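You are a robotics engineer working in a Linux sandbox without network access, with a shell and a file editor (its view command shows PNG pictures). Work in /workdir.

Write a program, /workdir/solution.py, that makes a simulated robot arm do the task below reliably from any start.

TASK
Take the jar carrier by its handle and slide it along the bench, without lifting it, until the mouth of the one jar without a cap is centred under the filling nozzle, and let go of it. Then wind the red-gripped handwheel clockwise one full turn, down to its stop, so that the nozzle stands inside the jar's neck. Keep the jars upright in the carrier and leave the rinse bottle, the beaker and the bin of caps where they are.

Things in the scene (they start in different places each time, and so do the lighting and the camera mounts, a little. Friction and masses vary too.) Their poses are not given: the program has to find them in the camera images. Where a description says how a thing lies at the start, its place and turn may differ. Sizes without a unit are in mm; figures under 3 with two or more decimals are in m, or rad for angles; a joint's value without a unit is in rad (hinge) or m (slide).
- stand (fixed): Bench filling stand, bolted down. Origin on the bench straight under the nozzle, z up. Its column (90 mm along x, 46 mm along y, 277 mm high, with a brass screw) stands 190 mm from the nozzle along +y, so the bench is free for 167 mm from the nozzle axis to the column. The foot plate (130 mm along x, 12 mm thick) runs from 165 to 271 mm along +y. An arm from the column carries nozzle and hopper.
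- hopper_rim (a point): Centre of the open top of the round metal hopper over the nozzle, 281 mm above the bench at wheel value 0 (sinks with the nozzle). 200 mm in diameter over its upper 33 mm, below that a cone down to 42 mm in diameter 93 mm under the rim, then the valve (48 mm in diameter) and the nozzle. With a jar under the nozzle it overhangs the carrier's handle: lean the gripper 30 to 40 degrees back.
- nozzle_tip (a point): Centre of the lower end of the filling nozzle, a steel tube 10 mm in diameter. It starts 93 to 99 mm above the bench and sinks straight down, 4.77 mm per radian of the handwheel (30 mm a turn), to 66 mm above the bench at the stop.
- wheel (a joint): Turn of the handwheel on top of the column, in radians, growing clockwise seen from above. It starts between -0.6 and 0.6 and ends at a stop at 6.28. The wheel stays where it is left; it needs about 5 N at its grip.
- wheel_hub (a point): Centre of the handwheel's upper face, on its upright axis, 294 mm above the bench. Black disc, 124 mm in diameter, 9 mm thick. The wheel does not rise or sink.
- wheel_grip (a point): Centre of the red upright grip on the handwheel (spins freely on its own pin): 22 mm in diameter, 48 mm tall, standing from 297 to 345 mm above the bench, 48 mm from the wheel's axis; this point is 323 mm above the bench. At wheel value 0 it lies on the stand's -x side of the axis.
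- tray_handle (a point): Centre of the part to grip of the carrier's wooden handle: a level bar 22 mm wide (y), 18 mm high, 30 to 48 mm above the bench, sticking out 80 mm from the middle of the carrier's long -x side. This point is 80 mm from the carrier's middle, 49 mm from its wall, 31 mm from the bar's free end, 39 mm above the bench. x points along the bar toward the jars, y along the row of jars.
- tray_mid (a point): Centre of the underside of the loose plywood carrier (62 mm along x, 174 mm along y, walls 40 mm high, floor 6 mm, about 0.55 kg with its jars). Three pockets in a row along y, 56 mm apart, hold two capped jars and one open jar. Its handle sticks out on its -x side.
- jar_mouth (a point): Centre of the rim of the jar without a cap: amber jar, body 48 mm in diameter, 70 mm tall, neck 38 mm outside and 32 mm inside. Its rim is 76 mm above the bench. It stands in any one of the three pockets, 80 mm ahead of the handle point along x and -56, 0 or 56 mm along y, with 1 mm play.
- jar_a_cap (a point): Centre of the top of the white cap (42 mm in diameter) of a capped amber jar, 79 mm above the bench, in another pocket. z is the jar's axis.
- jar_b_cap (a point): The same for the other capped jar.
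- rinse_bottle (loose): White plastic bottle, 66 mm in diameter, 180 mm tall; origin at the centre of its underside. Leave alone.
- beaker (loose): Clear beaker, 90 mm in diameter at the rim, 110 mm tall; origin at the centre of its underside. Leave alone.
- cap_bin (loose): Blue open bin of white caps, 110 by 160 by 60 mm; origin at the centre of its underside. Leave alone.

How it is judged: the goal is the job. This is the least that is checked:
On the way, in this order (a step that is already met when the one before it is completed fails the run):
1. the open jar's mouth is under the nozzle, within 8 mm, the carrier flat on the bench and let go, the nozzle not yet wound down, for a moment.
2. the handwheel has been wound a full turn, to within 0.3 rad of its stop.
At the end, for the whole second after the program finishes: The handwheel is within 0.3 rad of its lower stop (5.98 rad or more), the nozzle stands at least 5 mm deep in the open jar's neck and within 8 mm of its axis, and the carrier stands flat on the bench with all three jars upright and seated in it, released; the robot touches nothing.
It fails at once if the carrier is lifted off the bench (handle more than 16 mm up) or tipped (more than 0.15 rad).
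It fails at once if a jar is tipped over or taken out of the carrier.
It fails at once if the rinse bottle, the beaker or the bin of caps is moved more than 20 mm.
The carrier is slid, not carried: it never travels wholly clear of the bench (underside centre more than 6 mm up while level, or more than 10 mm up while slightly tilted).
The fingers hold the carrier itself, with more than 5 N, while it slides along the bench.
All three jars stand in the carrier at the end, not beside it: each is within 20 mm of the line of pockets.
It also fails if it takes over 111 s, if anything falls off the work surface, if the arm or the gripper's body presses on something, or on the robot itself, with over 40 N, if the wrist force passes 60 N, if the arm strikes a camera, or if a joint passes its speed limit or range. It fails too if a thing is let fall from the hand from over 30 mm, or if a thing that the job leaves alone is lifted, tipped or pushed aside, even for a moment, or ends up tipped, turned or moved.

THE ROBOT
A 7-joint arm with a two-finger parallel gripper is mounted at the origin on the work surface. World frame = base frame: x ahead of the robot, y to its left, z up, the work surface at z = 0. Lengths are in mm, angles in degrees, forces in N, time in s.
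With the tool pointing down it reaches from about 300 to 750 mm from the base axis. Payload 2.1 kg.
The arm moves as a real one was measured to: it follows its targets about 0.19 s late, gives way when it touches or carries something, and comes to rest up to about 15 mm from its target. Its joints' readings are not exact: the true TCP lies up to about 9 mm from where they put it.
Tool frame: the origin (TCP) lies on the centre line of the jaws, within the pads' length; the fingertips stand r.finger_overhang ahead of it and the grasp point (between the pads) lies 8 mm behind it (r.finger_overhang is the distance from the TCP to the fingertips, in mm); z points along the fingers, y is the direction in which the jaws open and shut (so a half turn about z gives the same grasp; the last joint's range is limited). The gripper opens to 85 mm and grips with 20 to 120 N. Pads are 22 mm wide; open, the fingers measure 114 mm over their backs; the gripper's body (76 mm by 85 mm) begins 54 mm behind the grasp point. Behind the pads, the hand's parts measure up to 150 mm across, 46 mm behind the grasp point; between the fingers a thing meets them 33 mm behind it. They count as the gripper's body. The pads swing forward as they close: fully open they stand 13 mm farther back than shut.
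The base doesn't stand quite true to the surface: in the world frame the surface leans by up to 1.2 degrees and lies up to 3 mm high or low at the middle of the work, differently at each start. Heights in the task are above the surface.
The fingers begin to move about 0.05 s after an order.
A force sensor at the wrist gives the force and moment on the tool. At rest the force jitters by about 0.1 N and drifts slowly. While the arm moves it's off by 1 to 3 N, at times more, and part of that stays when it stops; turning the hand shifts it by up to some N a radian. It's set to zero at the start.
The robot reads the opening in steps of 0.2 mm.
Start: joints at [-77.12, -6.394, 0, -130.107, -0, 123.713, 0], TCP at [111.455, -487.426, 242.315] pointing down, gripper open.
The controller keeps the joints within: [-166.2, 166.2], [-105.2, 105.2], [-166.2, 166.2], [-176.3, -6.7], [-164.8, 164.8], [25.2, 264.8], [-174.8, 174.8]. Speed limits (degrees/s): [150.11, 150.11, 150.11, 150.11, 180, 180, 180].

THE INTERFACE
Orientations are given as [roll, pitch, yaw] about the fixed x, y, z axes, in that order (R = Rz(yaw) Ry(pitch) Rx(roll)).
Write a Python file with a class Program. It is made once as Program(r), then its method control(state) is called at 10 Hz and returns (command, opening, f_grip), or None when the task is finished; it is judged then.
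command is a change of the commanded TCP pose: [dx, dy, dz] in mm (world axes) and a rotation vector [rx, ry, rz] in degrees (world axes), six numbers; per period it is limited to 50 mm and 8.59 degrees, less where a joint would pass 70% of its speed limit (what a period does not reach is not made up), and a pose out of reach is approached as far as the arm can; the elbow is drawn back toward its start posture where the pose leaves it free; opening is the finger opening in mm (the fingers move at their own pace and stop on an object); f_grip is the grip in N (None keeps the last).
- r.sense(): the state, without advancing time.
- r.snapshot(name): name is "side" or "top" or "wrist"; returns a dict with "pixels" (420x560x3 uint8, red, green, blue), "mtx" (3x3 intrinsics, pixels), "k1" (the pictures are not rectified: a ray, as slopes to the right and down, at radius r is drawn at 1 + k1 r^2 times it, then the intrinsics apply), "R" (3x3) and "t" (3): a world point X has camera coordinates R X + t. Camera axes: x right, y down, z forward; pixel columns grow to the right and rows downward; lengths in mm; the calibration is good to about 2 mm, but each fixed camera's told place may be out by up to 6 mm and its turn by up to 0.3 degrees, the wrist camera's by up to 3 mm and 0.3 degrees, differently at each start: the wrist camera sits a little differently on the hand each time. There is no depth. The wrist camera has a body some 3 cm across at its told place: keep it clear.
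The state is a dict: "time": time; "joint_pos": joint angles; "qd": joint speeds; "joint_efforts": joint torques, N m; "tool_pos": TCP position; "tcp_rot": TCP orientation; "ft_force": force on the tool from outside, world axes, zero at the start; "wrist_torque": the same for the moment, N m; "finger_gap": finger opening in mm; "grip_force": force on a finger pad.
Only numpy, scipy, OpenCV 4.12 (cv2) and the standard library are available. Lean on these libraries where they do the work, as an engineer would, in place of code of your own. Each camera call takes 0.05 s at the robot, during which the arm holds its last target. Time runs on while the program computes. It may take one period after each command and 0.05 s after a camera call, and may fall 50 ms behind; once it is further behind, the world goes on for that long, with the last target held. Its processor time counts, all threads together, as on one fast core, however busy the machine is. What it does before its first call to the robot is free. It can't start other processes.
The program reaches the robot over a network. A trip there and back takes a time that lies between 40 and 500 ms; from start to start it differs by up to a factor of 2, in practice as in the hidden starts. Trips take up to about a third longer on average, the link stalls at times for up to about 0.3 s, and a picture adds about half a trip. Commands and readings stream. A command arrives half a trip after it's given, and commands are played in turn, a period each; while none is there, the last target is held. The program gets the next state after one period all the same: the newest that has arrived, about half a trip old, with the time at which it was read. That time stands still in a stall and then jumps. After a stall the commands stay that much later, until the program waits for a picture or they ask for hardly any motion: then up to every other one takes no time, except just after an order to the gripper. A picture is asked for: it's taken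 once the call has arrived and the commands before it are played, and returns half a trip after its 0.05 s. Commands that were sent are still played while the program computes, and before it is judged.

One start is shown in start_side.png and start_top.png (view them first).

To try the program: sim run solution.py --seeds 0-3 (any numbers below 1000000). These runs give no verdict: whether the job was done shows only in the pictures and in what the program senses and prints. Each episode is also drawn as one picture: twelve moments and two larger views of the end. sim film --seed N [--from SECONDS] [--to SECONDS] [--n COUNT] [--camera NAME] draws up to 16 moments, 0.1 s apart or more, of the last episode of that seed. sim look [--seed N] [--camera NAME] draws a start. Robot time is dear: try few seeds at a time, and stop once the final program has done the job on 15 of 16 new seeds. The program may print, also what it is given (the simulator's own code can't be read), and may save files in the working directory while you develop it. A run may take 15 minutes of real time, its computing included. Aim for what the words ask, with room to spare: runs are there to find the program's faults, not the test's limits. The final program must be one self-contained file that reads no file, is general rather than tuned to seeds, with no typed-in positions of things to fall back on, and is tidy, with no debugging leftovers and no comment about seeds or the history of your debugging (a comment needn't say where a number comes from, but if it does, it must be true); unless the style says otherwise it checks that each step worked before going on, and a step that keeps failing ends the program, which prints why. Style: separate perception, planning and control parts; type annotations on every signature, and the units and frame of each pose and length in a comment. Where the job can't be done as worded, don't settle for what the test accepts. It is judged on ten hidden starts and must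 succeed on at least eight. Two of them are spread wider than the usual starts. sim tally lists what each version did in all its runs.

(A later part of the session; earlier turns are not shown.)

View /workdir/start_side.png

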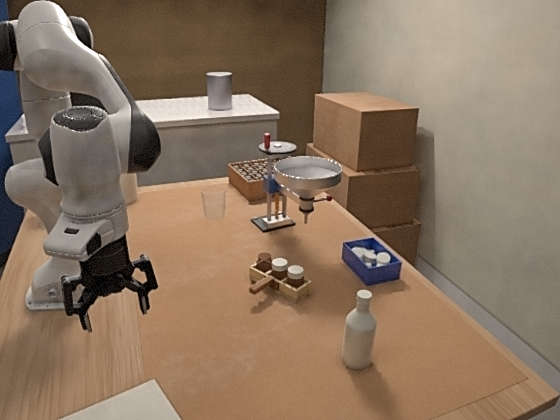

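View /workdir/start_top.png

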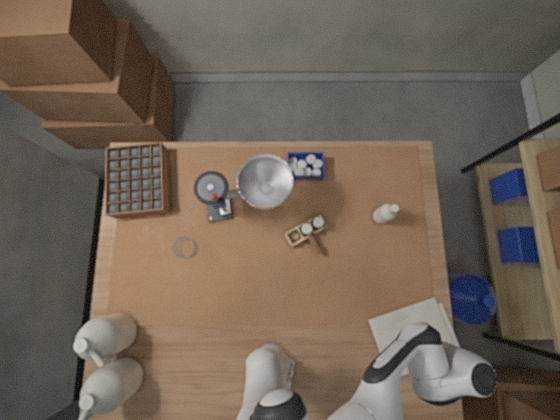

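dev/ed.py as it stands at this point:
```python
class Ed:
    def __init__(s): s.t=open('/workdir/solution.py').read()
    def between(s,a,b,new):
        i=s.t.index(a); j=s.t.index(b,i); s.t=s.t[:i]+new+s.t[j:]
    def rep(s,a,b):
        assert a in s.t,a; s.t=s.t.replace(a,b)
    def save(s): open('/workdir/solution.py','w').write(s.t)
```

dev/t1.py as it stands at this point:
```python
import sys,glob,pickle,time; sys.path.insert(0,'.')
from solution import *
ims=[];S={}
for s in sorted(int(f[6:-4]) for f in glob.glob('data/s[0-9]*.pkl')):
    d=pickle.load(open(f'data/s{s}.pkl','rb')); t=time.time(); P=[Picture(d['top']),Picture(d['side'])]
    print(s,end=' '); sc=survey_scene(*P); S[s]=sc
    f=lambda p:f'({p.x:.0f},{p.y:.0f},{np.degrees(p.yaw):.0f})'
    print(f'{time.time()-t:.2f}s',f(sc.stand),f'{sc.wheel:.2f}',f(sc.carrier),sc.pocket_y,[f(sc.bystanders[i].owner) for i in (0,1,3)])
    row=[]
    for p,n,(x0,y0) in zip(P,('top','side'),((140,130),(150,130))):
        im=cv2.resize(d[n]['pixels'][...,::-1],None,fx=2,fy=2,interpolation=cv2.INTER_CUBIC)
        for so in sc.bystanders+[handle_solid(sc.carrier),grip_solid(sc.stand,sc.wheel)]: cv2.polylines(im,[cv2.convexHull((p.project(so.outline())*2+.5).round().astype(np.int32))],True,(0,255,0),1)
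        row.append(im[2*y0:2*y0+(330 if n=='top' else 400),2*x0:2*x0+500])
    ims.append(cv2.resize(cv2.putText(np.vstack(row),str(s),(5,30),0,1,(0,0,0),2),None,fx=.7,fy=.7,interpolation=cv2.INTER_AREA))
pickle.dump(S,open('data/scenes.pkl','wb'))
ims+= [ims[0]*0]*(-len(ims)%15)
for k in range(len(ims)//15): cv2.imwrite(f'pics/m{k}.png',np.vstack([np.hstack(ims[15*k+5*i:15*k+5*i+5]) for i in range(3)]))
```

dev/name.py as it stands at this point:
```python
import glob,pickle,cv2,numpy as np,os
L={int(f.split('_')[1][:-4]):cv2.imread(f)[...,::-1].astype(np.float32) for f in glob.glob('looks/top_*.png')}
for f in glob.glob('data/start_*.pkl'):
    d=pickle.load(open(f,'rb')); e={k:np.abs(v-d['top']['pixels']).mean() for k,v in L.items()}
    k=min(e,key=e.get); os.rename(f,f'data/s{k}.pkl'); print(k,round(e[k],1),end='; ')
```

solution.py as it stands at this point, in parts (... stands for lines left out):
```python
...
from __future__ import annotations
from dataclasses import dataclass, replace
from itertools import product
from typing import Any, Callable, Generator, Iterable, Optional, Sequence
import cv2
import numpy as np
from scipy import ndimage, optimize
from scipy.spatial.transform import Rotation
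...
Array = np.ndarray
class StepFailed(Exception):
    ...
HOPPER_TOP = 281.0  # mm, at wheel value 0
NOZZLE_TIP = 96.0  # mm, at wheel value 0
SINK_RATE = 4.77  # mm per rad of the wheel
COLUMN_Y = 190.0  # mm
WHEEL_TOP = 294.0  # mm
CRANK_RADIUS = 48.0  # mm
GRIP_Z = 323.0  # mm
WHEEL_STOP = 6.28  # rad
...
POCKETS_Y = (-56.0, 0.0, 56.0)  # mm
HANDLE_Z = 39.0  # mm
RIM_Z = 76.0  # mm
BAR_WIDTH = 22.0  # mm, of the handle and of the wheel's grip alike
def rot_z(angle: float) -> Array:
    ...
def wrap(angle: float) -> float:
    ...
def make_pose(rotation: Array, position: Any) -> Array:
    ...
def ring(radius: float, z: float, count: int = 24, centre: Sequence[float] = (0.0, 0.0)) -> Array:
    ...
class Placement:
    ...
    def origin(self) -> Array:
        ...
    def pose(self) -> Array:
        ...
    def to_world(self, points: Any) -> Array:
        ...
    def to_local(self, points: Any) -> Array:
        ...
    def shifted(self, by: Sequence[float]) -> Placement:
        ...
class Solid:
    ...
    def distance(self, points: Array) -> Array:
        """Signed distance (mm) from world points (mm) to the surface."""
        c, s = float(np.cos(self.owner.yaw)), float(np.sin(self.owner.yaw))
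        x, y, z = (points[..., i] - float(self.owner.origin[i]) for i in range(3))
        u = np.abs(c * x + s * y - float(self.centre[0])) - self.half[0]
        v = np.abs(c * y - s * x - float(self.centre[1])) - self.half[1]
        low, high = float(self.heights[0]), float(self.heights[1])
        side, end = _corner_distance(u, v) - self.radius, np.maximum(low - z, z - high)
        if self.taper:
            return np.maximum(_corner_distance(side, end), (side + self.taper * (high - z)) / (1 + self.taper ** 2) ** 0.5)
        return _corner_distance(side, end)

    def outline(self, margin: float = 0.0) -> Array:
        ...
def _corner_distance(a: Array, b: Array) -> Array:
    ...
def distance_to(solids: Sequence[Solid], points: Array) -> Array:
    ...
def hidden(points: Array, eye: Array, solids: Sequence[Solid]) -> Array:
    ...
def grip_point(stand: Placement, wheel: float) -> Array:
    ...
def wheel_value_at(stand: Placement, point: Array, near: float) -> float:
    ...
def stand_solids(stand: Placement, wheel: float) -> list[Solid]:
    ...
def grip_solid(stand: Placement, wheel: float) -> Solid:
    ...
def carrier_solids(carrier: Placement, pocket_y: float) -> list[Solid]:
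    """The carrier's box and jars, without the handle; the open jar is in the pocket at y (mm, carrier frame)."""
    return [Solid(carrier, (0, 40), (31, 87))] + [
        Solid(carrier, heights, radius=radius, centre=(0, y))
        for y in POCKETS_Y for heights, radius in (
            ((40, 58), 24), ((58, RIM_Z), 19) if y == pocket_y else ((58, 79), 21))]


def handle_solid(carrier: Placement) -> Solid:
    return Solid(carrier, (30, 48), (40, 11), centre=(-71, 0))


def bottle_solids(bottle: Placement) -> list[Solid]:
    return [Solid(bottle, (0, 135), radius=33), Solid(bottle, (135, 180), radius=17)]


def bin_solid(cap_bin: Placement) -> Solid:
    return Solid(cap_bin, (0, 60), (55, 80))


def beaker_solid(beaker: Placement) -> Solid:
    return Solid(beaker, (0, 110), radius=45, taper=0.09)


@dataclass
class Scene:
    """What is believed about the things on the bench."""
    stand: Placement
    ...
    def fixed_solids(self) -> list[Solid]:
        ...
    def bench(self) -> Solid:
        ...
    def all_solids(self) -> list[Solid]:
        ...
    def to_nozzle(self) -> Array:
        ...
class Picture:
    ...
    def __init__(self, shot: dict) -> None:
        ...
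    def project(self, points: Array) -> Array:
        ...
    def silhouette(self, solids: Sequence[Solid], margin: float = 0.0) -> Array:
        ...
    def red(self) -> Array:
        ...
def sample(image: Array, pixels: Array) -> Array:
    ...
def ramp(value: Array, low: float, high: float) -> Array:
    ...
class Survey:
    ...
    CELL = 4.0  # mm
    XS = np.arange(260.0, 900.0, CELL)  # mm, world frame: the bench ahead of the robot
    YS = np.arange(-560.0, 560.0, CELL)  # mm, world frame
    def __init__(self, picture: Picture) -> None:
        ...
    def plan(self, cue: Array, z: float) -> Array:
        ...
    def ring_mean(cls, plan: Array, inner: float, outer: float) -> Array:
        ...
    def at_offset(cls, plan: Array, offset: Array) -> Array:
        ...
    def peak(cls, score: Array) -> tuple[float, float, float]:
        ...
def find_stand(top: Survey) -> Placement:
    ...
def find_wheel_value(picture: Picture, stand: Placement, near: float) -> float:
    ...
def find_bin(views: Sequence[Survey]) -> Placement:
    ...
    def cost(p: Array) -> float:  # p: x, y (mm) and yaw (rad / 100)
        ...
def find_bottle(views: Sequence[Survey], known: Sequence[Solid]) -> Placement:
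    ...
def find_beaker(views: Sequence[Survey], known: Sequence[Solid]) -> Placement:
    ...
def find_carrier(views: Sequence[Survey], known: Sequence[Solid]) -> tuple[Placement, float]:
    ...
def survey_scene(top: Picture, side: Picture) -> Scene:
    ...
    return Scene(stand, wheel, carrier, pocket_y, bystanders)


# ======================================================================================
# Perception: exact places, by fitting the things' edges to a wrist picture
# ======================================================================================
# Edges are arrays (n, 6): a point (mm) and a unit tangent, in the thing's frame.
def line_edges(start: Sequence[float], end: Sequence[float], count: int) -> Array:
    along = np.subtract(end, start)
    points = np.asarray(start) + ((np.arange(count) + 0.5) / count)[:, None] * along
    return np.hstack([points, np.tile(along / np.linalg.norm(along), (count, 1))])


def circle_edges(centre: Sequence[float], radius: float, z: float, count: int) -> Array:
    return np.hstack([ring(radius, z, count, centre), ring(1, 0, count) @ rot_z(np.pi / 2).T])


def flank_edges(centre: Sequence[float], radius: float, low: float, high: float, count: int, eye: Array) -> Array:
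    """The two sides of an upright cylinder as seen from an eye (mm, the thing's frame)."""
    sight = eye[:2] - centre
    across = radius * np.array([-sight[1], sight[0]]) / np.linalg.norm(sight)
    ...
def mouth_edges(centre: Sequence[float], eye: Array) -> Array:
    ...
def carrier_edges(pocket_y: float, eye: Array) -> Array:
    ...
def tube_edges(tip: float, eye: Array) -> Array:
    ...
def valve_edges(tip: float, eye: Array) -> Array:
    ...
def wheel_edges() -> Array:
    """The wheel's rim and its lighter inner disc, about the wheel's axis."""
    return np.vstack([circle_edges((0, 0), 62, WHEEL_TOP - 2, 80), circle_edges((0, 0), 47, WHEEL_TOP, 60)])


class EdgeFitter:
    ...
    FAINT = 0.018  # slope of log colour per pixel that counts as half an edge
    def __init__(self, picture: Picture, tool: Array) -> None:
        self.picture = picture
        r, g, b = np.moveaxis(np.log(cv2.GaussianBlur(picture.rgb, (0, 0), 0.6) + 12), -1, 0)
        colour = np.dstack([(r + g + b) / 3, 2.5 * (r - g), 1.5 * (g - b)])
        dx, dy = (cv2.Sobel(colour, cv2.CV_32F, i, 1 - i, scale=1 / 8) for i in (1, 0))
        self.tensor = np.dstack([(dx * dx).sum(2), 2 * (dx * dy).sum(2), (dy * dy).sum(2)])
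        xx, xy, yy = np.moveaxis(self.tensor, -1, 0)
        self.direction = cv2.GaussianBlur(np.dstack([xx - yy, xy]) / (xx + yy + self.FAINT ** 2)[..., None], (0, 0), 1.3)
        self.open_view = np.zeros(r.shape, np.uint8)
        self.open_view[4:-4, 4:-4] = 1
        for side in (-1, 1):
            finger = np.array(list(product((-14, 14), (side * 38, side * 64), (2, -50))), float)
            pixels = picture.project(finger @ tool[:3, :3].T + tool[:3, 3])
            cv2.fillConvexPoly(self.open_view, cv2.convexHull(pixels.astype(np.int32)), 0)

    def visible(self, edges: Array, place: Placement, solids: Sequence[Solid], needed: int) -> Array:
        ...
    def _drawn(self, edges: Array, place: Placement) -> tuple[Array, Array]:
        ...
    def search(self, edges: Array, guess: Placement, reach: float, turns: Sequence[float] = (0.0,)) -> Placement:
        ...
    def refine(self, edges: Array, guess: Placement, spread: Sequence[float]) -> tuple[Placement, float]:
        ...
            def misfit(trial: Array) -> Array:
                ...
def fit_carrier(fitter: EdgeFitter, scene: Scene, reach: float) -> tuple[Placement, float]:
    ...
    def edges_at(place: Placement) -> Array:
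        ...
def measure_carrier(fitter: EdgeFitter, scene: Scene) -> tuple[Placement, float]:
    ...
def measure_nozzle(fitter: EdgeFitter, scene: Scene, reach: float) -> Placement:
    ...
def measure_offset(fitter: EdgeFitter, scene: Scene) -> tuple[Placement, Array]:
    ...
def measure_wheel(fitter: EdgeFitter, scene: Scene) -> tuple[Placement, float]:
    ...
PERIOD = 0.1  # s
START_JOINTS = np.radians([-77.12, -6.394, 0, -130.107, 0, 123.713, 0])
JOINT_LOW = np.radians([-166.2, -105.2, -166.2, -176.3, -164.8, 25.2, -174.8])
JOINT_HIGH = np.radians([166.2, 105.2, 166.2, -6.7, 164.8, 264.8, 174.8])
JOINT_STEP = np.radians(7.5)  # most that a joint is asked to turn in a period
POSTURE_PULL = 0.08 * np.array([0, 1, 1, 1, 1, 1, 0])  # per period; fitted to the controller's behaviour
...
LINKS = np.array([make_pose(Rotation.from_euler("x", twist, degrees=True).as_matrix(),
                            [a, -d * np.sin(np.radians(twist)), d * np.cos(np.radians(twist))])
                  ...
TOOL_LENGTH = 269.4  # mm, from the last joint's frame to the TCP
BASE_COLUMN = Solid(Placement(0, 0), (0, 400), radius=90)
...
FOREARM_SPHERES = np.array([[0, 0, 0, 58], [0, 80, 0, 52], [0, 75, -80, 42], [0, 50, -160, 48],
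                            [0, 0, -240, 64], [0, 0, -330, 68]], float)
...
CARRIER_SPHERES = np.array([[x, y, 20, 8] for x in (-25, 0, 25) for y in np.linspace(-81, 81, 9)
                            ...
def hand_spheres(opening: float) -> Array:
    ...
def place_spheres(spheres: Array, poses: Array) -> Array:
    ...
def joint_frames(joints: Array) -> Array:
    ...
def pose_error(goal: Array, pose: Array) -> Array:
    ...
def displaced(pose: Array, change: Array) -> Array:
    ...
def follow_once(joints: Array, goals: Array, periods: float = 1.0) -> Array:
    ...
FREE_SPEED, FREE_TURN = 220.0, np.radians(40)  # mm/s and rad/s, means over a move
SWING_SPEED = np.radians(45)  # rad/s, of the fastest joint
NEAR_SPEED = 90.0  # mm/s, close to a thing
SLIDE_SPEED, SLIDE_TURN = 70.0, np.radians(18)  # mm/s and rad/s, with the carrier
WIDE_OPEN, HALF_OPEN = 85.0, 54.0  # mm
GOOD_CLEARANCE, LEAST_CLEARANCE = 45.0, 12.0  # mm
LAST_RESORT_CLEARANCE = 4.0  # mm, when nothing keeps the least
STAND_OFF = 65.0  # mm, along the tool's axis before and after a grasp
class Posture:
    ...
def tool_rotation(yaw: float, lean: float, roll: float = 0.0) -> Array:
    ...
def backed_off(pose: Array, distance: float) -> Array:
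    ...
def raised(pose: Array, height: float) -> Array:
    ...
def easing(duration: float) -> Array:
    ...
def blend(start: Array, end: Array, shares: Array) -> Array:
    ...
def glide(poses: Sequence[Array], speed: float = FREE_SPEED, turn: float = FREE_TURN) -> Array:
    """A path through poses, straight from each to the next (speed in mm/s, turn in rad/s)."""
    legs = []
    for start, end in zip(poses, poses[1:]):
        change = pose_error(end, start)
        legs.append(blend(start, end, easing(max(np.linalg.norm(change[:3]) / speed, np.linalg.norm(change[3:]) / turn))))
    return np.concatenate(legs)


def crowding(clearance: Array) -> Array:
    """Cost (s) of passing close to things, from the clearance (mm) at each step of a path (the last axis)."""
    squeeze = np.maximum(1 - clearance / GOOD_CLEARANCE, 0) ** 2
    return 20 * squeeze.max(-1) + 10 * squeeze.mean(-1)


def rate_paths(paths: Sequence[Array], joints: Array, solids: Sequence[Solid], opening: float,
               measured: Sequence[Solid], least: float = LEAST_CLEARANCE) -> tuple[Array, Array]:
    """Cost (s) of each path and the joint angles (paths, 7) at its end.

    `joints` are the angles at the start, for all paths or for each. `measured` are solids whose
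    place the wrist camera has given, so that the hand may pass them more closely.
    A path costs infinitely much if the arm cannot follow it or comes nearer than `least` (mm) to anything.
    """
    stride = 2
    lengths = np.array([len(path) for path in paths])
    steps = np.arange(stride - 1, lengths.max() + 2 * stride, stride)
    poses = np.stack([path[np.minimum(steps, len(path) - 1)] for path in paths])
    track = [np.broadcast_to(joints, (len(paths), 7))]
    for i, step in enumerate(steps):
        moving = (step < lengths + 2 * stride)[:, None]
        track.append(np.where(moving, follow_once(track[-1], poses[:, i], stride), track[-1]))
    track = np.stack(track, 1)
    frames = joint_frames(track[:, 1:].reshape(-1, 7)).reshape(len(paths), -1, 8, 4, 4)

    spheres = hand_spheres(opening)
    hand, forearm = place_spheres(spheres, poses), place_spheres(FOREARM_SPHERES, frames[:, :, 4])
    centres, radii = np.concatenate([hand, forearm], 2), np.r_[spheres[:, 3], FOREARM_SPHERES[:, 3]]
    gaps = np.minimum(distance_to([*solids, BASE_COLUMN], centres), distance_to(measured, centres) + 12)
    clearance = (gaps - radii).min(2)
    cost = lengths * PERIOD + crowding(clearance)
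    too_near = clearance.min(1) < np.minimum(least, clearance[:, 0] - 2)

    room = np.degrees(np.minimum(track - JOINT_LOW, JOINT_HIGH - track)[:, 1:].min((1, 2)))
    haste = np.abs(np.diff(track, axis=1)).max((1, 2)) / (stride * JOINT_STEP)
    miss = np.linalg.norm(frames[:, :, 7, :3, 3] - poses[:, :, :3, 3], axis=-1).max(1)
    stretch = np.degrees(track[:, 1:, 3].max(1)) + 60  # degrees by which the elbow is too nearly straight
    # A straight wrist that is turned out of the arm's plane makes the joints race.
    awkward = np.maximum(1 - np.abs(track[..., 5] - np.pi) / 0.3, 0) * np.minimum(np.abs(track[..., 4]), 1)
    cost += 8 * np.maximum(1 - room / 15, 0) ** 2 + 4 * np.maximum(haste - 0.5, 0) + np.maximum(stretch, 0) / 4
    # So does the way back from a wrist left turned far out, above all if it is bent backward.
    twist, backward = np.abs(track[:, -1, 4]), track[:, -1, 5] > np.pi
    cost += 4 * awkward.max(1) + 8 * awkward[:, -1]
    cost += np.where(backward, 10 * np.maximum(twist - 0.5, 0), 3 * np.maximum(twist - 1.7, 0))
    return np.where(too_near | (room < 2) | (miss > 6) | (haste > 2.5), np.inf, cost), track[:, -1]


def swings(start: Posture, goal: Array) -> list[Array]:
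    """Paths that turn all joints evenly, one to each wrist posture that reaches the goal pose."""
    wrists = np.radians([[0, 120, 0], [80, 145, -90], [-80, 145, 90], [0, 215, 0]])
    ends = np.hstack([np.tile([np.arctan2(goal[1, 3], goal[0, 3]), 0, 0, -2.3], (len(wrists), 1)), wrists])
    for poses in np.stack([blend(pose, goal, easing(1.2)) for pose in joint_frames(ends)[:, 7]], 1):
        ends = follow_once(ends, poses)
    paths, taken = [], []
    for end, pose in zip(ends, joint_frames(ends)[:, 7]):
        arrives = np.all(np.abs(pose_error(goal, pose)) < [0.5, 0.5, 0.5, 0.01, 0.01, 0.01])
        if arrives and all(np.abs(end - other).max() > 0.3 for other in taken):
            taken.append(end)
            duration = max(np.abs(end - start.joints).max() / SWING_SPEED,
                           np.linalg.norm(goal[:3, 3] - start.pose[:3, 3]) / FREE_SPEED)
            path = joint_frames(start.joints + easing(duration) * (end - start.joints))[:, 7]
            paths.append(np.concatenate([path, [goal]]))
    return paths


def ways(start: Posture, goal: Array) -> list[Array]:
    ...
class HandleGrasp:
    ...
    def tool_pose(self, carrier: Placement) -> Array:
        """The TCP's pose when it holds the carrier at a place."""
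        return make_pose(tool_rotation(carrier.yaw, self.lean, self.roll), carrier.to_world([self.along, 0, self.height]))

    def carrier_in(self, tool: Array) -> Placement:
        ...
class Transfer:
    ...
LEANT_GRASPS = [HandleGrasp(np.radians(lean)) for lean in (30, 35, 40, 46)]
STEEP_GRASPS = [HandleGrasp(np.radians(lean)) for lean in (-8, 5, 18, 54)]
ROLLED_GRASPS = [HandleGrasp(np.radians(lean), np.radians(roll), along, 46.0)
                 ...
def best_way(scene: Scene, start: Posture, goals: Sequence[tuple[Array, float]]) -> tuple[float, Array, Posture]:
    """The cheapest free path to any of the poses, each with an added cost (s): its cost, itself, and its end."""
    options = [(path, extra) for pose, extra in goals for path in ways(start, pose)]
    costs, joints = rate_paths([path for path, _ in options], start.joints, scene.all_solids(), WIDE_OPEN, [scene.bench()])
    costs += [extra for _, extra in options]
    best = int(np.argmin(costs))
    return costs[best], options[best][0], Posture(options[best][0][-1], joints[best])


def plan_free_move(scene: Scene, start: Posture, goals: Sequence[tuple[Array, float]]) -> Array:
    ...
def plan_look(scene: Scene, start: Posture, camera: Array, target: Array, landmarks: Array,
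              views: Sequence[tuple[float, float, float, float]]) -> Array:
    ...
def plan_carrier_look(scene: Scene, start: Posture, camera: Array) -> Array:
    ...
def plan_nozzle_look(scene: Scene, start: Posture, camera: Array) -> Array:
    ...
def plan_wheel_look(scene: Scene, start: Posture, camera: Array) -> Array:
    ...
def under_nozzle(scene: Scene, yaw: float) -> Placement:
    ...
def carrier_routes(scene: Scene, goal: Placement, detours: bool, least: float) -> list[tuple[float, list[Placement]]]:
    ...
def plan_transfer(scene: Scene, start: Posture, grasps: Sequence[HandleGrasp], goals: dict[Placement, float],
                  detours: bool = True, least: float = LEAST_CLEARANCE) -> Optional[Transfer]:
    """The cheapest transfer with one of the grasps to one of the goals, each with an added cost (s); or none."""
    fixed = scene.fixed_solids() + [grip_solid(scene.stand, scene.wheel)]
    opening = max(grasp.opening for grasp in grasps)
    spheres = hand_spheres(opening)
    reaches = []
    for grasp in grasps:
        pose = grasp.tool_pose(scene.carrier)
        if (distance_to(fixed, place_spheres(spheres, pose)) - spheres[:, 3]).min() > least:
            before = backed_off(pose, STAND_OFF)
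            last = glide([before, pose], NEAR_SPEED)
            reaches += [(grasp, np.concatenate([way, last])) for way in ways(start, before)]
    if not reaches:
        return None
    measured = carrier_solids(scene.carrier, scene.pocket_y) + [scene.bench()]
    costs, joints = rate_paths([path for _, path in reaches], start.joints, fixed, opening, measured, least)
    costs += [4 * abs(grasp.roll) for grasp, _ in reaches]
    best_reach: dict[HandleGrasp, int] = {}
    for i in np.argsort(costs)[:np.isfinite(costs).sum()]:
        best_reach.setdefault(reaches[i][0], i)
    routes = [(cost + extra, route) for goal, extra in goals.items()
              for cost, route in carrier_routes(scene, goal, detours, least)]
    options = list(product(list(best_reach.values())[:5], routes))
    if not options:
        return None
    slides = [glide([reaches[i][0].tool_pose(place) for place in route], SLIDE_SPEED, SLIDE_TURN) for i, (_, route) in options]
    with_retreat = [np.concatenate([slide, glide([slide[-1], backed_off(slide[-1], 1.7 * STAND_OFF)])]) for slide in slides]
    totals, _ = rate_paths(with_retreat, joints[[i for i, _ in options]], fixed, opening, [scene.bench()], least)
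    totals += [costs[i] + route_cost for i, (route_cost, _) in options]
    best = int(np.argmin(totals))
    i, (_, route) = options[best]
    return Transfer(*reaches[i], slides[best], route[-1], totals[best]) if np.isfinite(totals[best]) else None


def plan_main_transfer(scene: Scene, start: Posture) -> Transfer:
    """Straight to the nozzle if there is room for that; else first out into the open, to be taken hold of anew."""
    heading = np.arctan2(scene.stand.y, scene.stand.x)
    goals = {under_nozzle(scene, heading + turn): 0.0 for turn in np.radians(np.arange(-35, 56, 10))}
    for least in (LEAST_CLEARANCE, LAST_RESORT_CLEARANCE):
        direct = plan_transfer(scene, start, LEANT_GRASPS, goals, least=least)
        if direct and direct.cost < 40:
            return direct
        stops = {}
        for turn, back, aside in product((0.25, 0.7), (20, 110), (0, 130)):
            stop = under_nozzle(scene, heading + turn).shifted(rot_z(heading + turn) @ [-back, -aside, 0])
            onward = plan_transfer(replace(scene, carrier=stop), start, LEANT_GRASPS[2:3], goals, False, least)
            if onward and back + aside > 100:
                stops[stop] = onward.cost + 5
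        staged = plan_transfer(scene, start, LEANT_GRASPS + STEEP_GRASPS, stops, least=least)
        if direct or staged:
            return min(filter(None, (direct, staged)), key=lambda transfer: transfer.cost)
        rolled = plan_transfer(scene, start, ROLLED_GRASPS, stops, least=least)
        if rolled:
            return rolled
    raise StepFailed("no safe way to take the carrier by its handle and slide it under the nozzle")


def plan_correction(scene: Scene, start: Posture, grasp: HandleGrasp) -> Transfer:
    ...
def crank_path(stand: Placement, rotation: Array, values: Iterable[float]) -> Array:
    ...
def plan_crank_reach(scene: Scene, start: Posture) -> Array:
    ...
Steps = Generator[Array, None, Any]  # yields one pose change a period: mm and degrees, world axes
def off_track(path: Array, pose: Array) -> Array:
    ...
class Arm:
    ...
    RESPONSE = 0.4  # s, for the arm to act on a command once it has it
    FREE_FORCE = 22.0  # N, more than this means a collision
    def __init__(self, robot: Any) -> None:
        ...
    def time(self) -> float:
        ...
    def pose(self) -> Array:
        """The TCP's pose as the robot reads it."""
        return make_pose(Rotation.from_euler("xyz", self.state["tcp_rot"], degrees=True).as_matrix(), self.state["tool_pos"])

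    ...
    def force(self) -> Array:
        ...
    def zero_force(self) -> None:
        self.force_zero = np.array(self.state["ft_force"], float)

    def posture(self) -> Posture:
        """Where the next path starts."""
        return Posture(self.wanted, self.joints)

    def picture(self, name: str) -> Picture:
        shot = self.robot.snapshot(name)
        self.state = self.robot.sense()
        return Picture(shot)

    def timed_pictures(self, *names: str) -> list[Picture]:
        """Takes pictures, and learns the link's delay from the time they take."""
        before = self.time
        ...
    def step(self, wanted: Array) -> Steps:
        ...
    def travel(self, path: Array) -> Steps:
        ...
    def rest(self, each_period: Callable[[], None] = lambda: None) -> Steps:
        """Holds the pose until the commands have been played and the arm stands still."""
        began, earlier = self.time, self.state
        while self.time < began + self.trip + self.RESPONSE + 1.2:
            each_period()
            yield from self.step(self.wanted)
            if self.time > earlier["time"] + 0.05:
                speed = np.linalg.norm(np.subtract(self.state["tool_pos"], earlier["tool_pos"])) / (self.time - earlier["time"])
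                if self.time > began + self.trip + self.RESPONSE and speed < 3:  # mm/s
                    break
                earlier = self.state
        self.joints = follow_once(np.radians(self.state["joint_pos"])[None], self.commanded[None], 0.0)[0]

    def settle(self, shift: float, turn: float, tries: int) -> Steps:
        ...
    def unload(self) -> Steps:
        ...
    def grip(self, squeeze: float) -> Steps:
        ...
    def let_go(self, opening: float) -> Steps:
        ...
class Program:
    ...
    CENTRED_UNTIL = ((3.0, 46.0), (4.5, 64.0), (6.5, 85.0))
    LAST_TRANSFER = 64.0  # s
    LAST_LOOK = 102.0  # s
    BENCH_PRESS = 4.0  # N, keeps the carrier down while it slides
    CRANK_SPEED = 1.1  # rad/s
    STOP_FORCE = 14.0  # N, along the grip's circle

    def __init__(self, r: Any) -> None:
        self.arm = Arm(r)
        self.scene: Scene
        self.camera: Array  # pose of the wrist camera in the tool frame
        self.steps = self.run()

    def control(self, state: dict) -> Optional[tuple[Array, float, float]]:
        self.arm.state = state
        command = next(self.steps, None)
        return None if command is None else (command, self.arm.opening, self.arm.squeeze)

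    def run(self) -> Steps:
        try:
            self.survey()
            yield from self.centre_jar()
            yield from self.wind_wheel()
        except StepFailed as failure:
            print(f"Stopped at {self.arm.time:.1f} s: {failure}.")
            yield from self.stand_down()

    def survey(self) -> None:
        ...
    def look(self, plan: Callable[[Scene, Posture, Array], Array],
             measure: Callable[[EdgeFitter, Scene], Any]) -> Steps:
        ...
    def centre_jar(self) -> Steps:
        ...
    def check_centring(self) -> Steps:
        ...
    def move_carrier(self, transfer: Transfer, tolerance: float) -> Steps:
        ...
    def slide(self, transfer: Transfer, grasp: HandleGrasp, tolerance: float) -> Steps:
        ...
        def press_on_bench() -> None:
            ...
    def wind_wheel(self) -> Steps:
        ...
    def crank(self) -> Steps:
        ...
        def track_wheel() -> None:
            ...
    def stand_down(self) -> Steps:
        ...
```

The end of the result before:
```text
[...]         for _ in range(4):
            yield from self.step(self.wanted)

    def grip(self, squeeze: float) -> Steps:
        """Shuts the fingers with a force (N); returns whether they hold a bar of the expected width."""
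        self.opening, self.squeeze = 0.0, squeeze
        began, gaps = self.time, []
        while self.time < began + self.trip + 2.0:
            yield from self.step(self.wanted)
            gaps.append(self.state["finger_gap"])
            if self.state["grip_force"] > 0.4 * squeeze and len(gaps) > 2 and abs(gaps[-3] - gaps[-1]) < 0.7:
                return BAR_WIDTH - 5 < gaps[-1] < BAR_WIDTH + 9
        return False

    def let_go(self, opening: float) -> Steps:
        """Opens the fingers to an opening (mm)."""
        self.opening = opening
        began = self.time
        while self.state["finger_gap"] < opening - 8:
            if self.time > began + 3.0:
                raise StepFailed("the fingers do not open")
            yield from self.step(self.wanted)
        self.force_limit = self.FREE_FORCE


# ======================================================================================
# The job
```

```bash
cd /workdir; cat > dev/b11.py <<'EE'
from ed import Ed
e=Ed()
e.rep('''            return np.maximum(_corner_distance(side, end), (side + self.taper * (high - z)) / (1 + self.taper ** 2) ** 0.5)
''','''            slant = (side + self.taper * (high - z)) / (1 + self.taper ** 2) ** 0.5
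            return np.maximum(_corner_distance(side, end), slant)
''')
e.rep('''        self.direction = cv2.GaussianBlur(np.dstack([xx - yy, xy]) / (xx + yy + self.FAINT ** 2)[..., None], (0, 0), 1.3)
''','''        doubled_angle = np.dstack([xx - yy, xy]) / (xx + yy + self.FAINT ** 2)[..., None]  # its cosine and sine
        self.direction = cv2.GaussianBlur(doubled_angle, (0, 0), 1.3)
''')
e.rep('''        legs.append(blend(start, end, easing(max(np.linalg.norm(change[:3]) / speed, np.linalg.norm(change[3:]) / turn))))
''','''        duration = max(np.linalg.norm(change[:3]) / speed, np.linalg.norm(change[3:]) / turn)
        legs.append(blend(start, end, easing(duration)))
''')
e.between("def rate_paths(","def swings(",'''def strain(track: Array, stride: int) -> Array:
    """Cost (s) of joint tracks (paths, steps, 7; rad; `stride` periods a step); infinite if they cannot be run."""
    room = np.degrees(np.minimum(track - JOINT_LOW, JOINT_HIGH - track)[:, 1:].min((1, 2)))
    haste = np.abs(np.diff(track, axis=1)).max((1, 2)) / (stride * JOINT_STEP)
    stretch = np.degrees(track[:, 1:, 3].max(1)) + 60  # degrees by which the elbow is too nearly straight
    cost = 8 * np.maximum(1 - room / 15, 0) ** 2 + 4 * np.maximum(haste - 0.5, 0) + np.maximum(stretch, 0) / 4
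    # A straight wrist that is turned out of the arm's plane makes the joints race.
    awkward = np.maximum(1 - np.abs(track[..., 5] - np.pi) / 0.3, 0) * np.minimum(np.abs(track[..., 4]), 1)
    cost += 4 * awkward.max(1) + 8 * awkward[:, -1]
    # So does the way back from a wrist left turned far out, above all if it is bent backward.
    twist, backward = np.abs(track[:, -1, 4]), track[:, -1, 5] > np.pi
    cost += np.where(backward, 10 * np.maximum(twist - 0.5, 0), 3 * np.maximum(twist - 1.7, 0))
    return np.where((room < 2) | (haste > 2.5), np.inf, cost)


def rate_paths(paths: Sequence[Array], joints: Array, solids: Sequence[Solid], opening: float,
               measured: Sequence[Solid], least: float = LEAST_CLEARANCE) -> tuple[Array, Array]:
    """Cost (s) of each path at a finger opening (mm), and the joint angles (paths, 7) at its end.

    `joints` are the angles at the start, for all paths or for each. `measured` are solids whose
    place the wrist camera has given, so that the hand may pass them more closely.
    The cost is infinite if the arm cannot follow the path or comes nearer than `least` (mm) to anything.
    """
    stride = 2  # periods
    lengths = np.array([len(path) for path in paths])
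    steps = np.arange(stride - 1, lengths.max() + 2 * stride, stride)
    poses = np.stack([path[np.minimum(steps, len(path) - 1)] for path in paths])
    angles = [np.broadcast_to(joints, (len(paths), 7))]
    for i, step in enumerate(steps):
        moving = (step < lengths + 2 * stride)[:, None]
        angles.append(np.where(moving, follow_once(angles[-1], poses[:, i], stride), angles[-1]))
    track = np.stack(angles, 1)
    frames = joint_frames(track[:, 1:].reshape(-1, 7)).reshape(len(paths), -1, 8, 4, 4)
    out_of_reach = np.linalg.norm(frames[:, :, 7, :3, 3] - poses[:, :, :3, 3], axis=-1).max(1) > 6

    spheres = hand_spheres(opening)
    hand, forearm = place_spheres(spheres, poses), place_spheres(FOREARM_SPHERES, frames[:, :, 4])
    centres, radii = np.concatenate([hand, forearm], 2), np.r_[spheres[:, 3], FOREARM_SPHERES[:, 3]]
    gaps = np.minimum(distance_to([*solids, BASE_COLUMN], centres), distance_to(measured, centres) + 12)
    clearance = (gaps - radii).min(2)
    too_near = clearance.min(1) < np.minimum(least, clearance[:, 0] - 2)

    cost = lengths * PERIOD + crowding(clearance) + strain(track, stride)
    return np.where(too_near | out_of_reach, np.inf, cost), track[:, -1]


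''')
e.rep('''        return make_pose(tool_rotation(carrier.yaw, self.lean, self.roll), carrier.to_world([self.along, 0, self.height]))
''','''        rotation = tool_rotation(carrier.yaw, self.lean, self.roll)
        return make_pose(rotation, carrier.to_world([self.along, 0, self.height]))
''')
e.rep('''    costs, joints = rate_paths([path for path, _ in options], start.joints, scene.all_solids(), WIDE_OPEN, [scene.bench()])
''','''    paths = [path for path, _ in options]
    costs, joints = rate_paths(paths, start.joints, scene.all_solids(), WIDE_OPEN, [scene.bench()])
''')
e.rep("return costs[best], options[best][0], Posture(options[best][0][-1], joints[best])","return costs[best], paths[best], Posture(paths[best][-1], joints[best])")
e.between("    slides = [glide([reaches","    totals, _ =",'''    slides = [glide([reaches[i][0].tool_pose(place) for place in route], SLIDE_SPEED, SLIDE_TURN)
              for i, (_, route) in options]
    with_retreat = [np.concatenate([slide, glide([slide[-1], backed_off(slide[-1], 1.7 * STAND_OFF)])])
                    for slide in slides]
''')
e.rep('''        return make_pose(Rotation.from_euler("xyz", self.state["tcp_rot"], degrees=True).as_matrix(), self.state["tool_pos"])
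''','''        rotation = Rotation.from_euler("xyz", self.state["tcp_rot"], degrees=True).as_matrix()
        return make_pose(rotation, self.state["tool_pos"])
''')
e.rep('''            if self.time > earlier["time"] + 0.05:
                speed = np.linalg.norm(np.subtract(self.state["tool_pos"], earlier["tool_pos"])) / (self.time - earlier["time"])
''','''            elapsed = self.time - earlier["time"]
            if elapsed > 0.05:
                speed = np.linalg.norm(np.subtract(self.state["tool_pos"], earlier["tool_pos"])) / elapsed
''')
e.rep("    return Transfer(*reaches[i], slides[best]","    return Transfer(*reaches[i], slides[best]")
e.rep('''def handle_solid(carrier: Placement) -> Solid:
''','''def handle_solid(carrier: Placement) -> Solid:
    """The carrier's handle."""
''')
e.rep('''def bottle_solids(bottle: Placement) -> list[Solid]:
''','''def bottle_solids(bottle: Placement) -> list[Solid]:
    """The rinse bottle's body and neck."""
''')
e.rep('''def bin_solid(cap_bin: Placement) -> Solid:
''','''def bin_solid(cap_bin: Placement) -> Solid:
    """The bin of caps."""
''')
e.rep('''def beaker_solid(beaker: Placement) -> Solid:
''','''def beaker_solid(beaker: Placement) -> Solid:
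    """The beaker."""
''')
e.rep('''def line_edges(start: Sequence[float], end: Sequence[float], count: int) -> Array:
''','''def line_edges(start: Sequence[float], end: Sequence[float], count: int) -> Array:
    """A straight edge between two points (mm, the thing's frame)."""
''')
e.rep('''z: float, count: int) -> Array:
    return np.hstack([ring''','''z: float, count: int) -> Array:
    """A level circle (mm, the thing's frame)."""
    return np.hstack([ring''')
e.rep('''    def picture(self, name: str) -> Picture:
''','''    def picture(self, name: str) -> Picture:
        """Takes a picture with the named camera."""
''')
e.rep('''    def run(self) -> Steps:
''','''    def run(self) -> Steps:
        """The whole job; a step that fails for good ends it with the reason printed."""
''')
e.rep('''    def control(self, state: dict) -> Optional[tuple[Array, float, float]]:
''','''    def control(self, state: dict) -> Optional[tuple[Array, float, float]]:
        """One period: the pose change (mm, degrees; world axes), opening (mm) and grip (N), or None when done."""
''')
e.rep("The wheel's rim and its lighter inner disc, about the wheel's axis.","The wheel's rim and its lighter inner disc (mm, about the wheel's axis, z from the bench).")
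e.rep('''            if onward and back + aside > 100:''','''            if onward:''')
e.rep("for turn, back, aside in product((0.25, 0.7), (20, 110), (0, 130)):","for turn, (back, aside) in product((0.25, 0.7), ((110, 0), (20, 130), (110, 130))):")
e.save()
EE
(cd dev; python3 b11.py); awk 'length>120{print FILENAME":"FNR": "length}' solution.py; python3 -m pyflakes solution.py 2>/dev/null
python3 - <<'E'
import sys,glob,pickle; sys.path.insert(0,'.')
import solution as S; from solution import *
o=Survey.peak.__func__; last=[]
Survey.peak=classmethod(lambda c,s:(last.append(s),o(c,s))[1])
for k in sorted(int(f[6:-4]) for f in glob.glob('data/s[0-9]*.pkl')):
    d=pickle.load(open(f'data/s{k}.pkl','rb'));sc=survey_scene(Picture(d['top']),Picture(d['side']));s=last[-1];b=sc.bystanders[-1].owner
    X,Y=np.meshgrid(Survey.XS,Survey.YS,indexing='ij');m=np.hypot(X-b.x,Y-b.y)>90
    r=o(Survey,np.where(m,s,-9)); r2=o(Survey,np.where(m&(X<760)&(Y<250)&(Y>-450),s,-9));print(k,f'{s.max():.2f}',(b.x,b.y),'2nd %.2f (%d,%d)'%r,'work area %.2f (%d,%d)'%r2)
E
```

```text
0 0.50 (428.0, 344.0) 2nd 0.47 (896,-508) work area 0.17 (748,28)
1 0.80 (420.0, 376.0) 2nd 0.60 (732,52) work area 0.60 (732,52)
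2 0.64 (444.0, 364.0) 2nd 0.31 (800,-76) work area 0.18 (412,-284)
3 0.92 (432.0, 280.0) 2nd 0.58 (656,504) work area 0.18 (644,-120)
4 1.42 (452.0, 272.0) 2nd 0.40 (780,556) work area 0.10 (748,-84)
6 1.19 (360.0, 312.0) 2nd 0.36 (768,-116) work area 0.18 (748,-36)
8 1.28 (292.0, 408.0) 2nd 0.30 (804,544) work area 0.08 (616,68)
9 0.55 (456.0, 352.0) 2nd 0.37 (896,-324) work area 0.11 (260,-328)
12 1.30 (516.0, 496.0) 2nd 0.31 (764,-52) work area 0.25 (756,-52)
16 1.34 (396.0, 340.0) 2nd 0.28 (736,-28) work area 0.28 (736,-28)
18 1.04 (472.0, 300.0) 2nd 0.59 (764,-76) work area 0.46 (756,-72)
22 0.93 (396.0, 296.0) 2nd 0.46 (764,556) work area 0.26 (688,64)
23 1.30 (408.0, 328.0) 2nd 0.35 (896,-504) work area 0.29 (640,92)
24 0.40 (896.0, -508.0) 2nd 0.40 (652,512) work area 0.27 (584,-436)
29 0.80 (428.0, 336.0) 2nd 0.60 (648,508) work area 0.20 (636,64)
30 1.55 (404.0, 408.0) 2nd 0.26 (296,556) work area 0.15 (716,-8)
31 1.42 (444.0, 324.0) 2nd 0.33 (896,-320) work area 0.30 (408,-244)
33 0.75 (472.0, 336.0) 2nd 0.43 (656,508) work area 0.15 (260,200)
35 1.31 (424.0, 324.0) 2nd 0.38 (896,-328) work area 0.26 (432,-152)
41 1.40 (468.0, 268.0) 2nd 0.66 (648,508) work area 0.18 (636,88)
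42 1.30 (488.0, 364.0) 2nd 0.41 (752,-92) work area 0.41 (752,-92)
46 0.97 (364.0, 304.0) 2nd 0.54 (796,-84) work area 0.32 (664,-88)
47 0.70 (392.0, 316.0) 2nd 0.58 (660,516) work area 0.19 (652,76)
48 0.69 (404.0, 308.0) 2nd 0.50 (844,556) work area 0.17 (536,24)
50 1.44 (376.0, 332.0) 2nd 0.43 (896,-508) work area 0.09 (708,72)
54 1.05 (428.0, 364.0) 2nd 0.35 (896,-264) work area 0.12 (740,-240)
61 0.80 (444.0, 360.0) 2nd 0.40 (880,556) work area 0.15 (280,68)
65 1.69 (380.0, 308.0) 2nd 0.44 (864,532) work area 0.21 (348,180)
67 0.62 (360.0, 316.0) 2nd 0.35 (896,-508) work area 0.16 (432,-52)
100 0.77 (384.0, 316.0) 2nd 0.37 (896,-324) work area 0.17 (656,-12)
101 1.50 (396.0, 288.0) 2nd 0.33 (652,508) work area 0.17 (376,156)
102 1.25 (400.0, 268.0) 2nd 0.80 (764,56) work area 0.42 (756,56)
103 0.86 (420.0, 308.0) 2nd 0.36 (652,512) work area 0.13 (692,-28)
```

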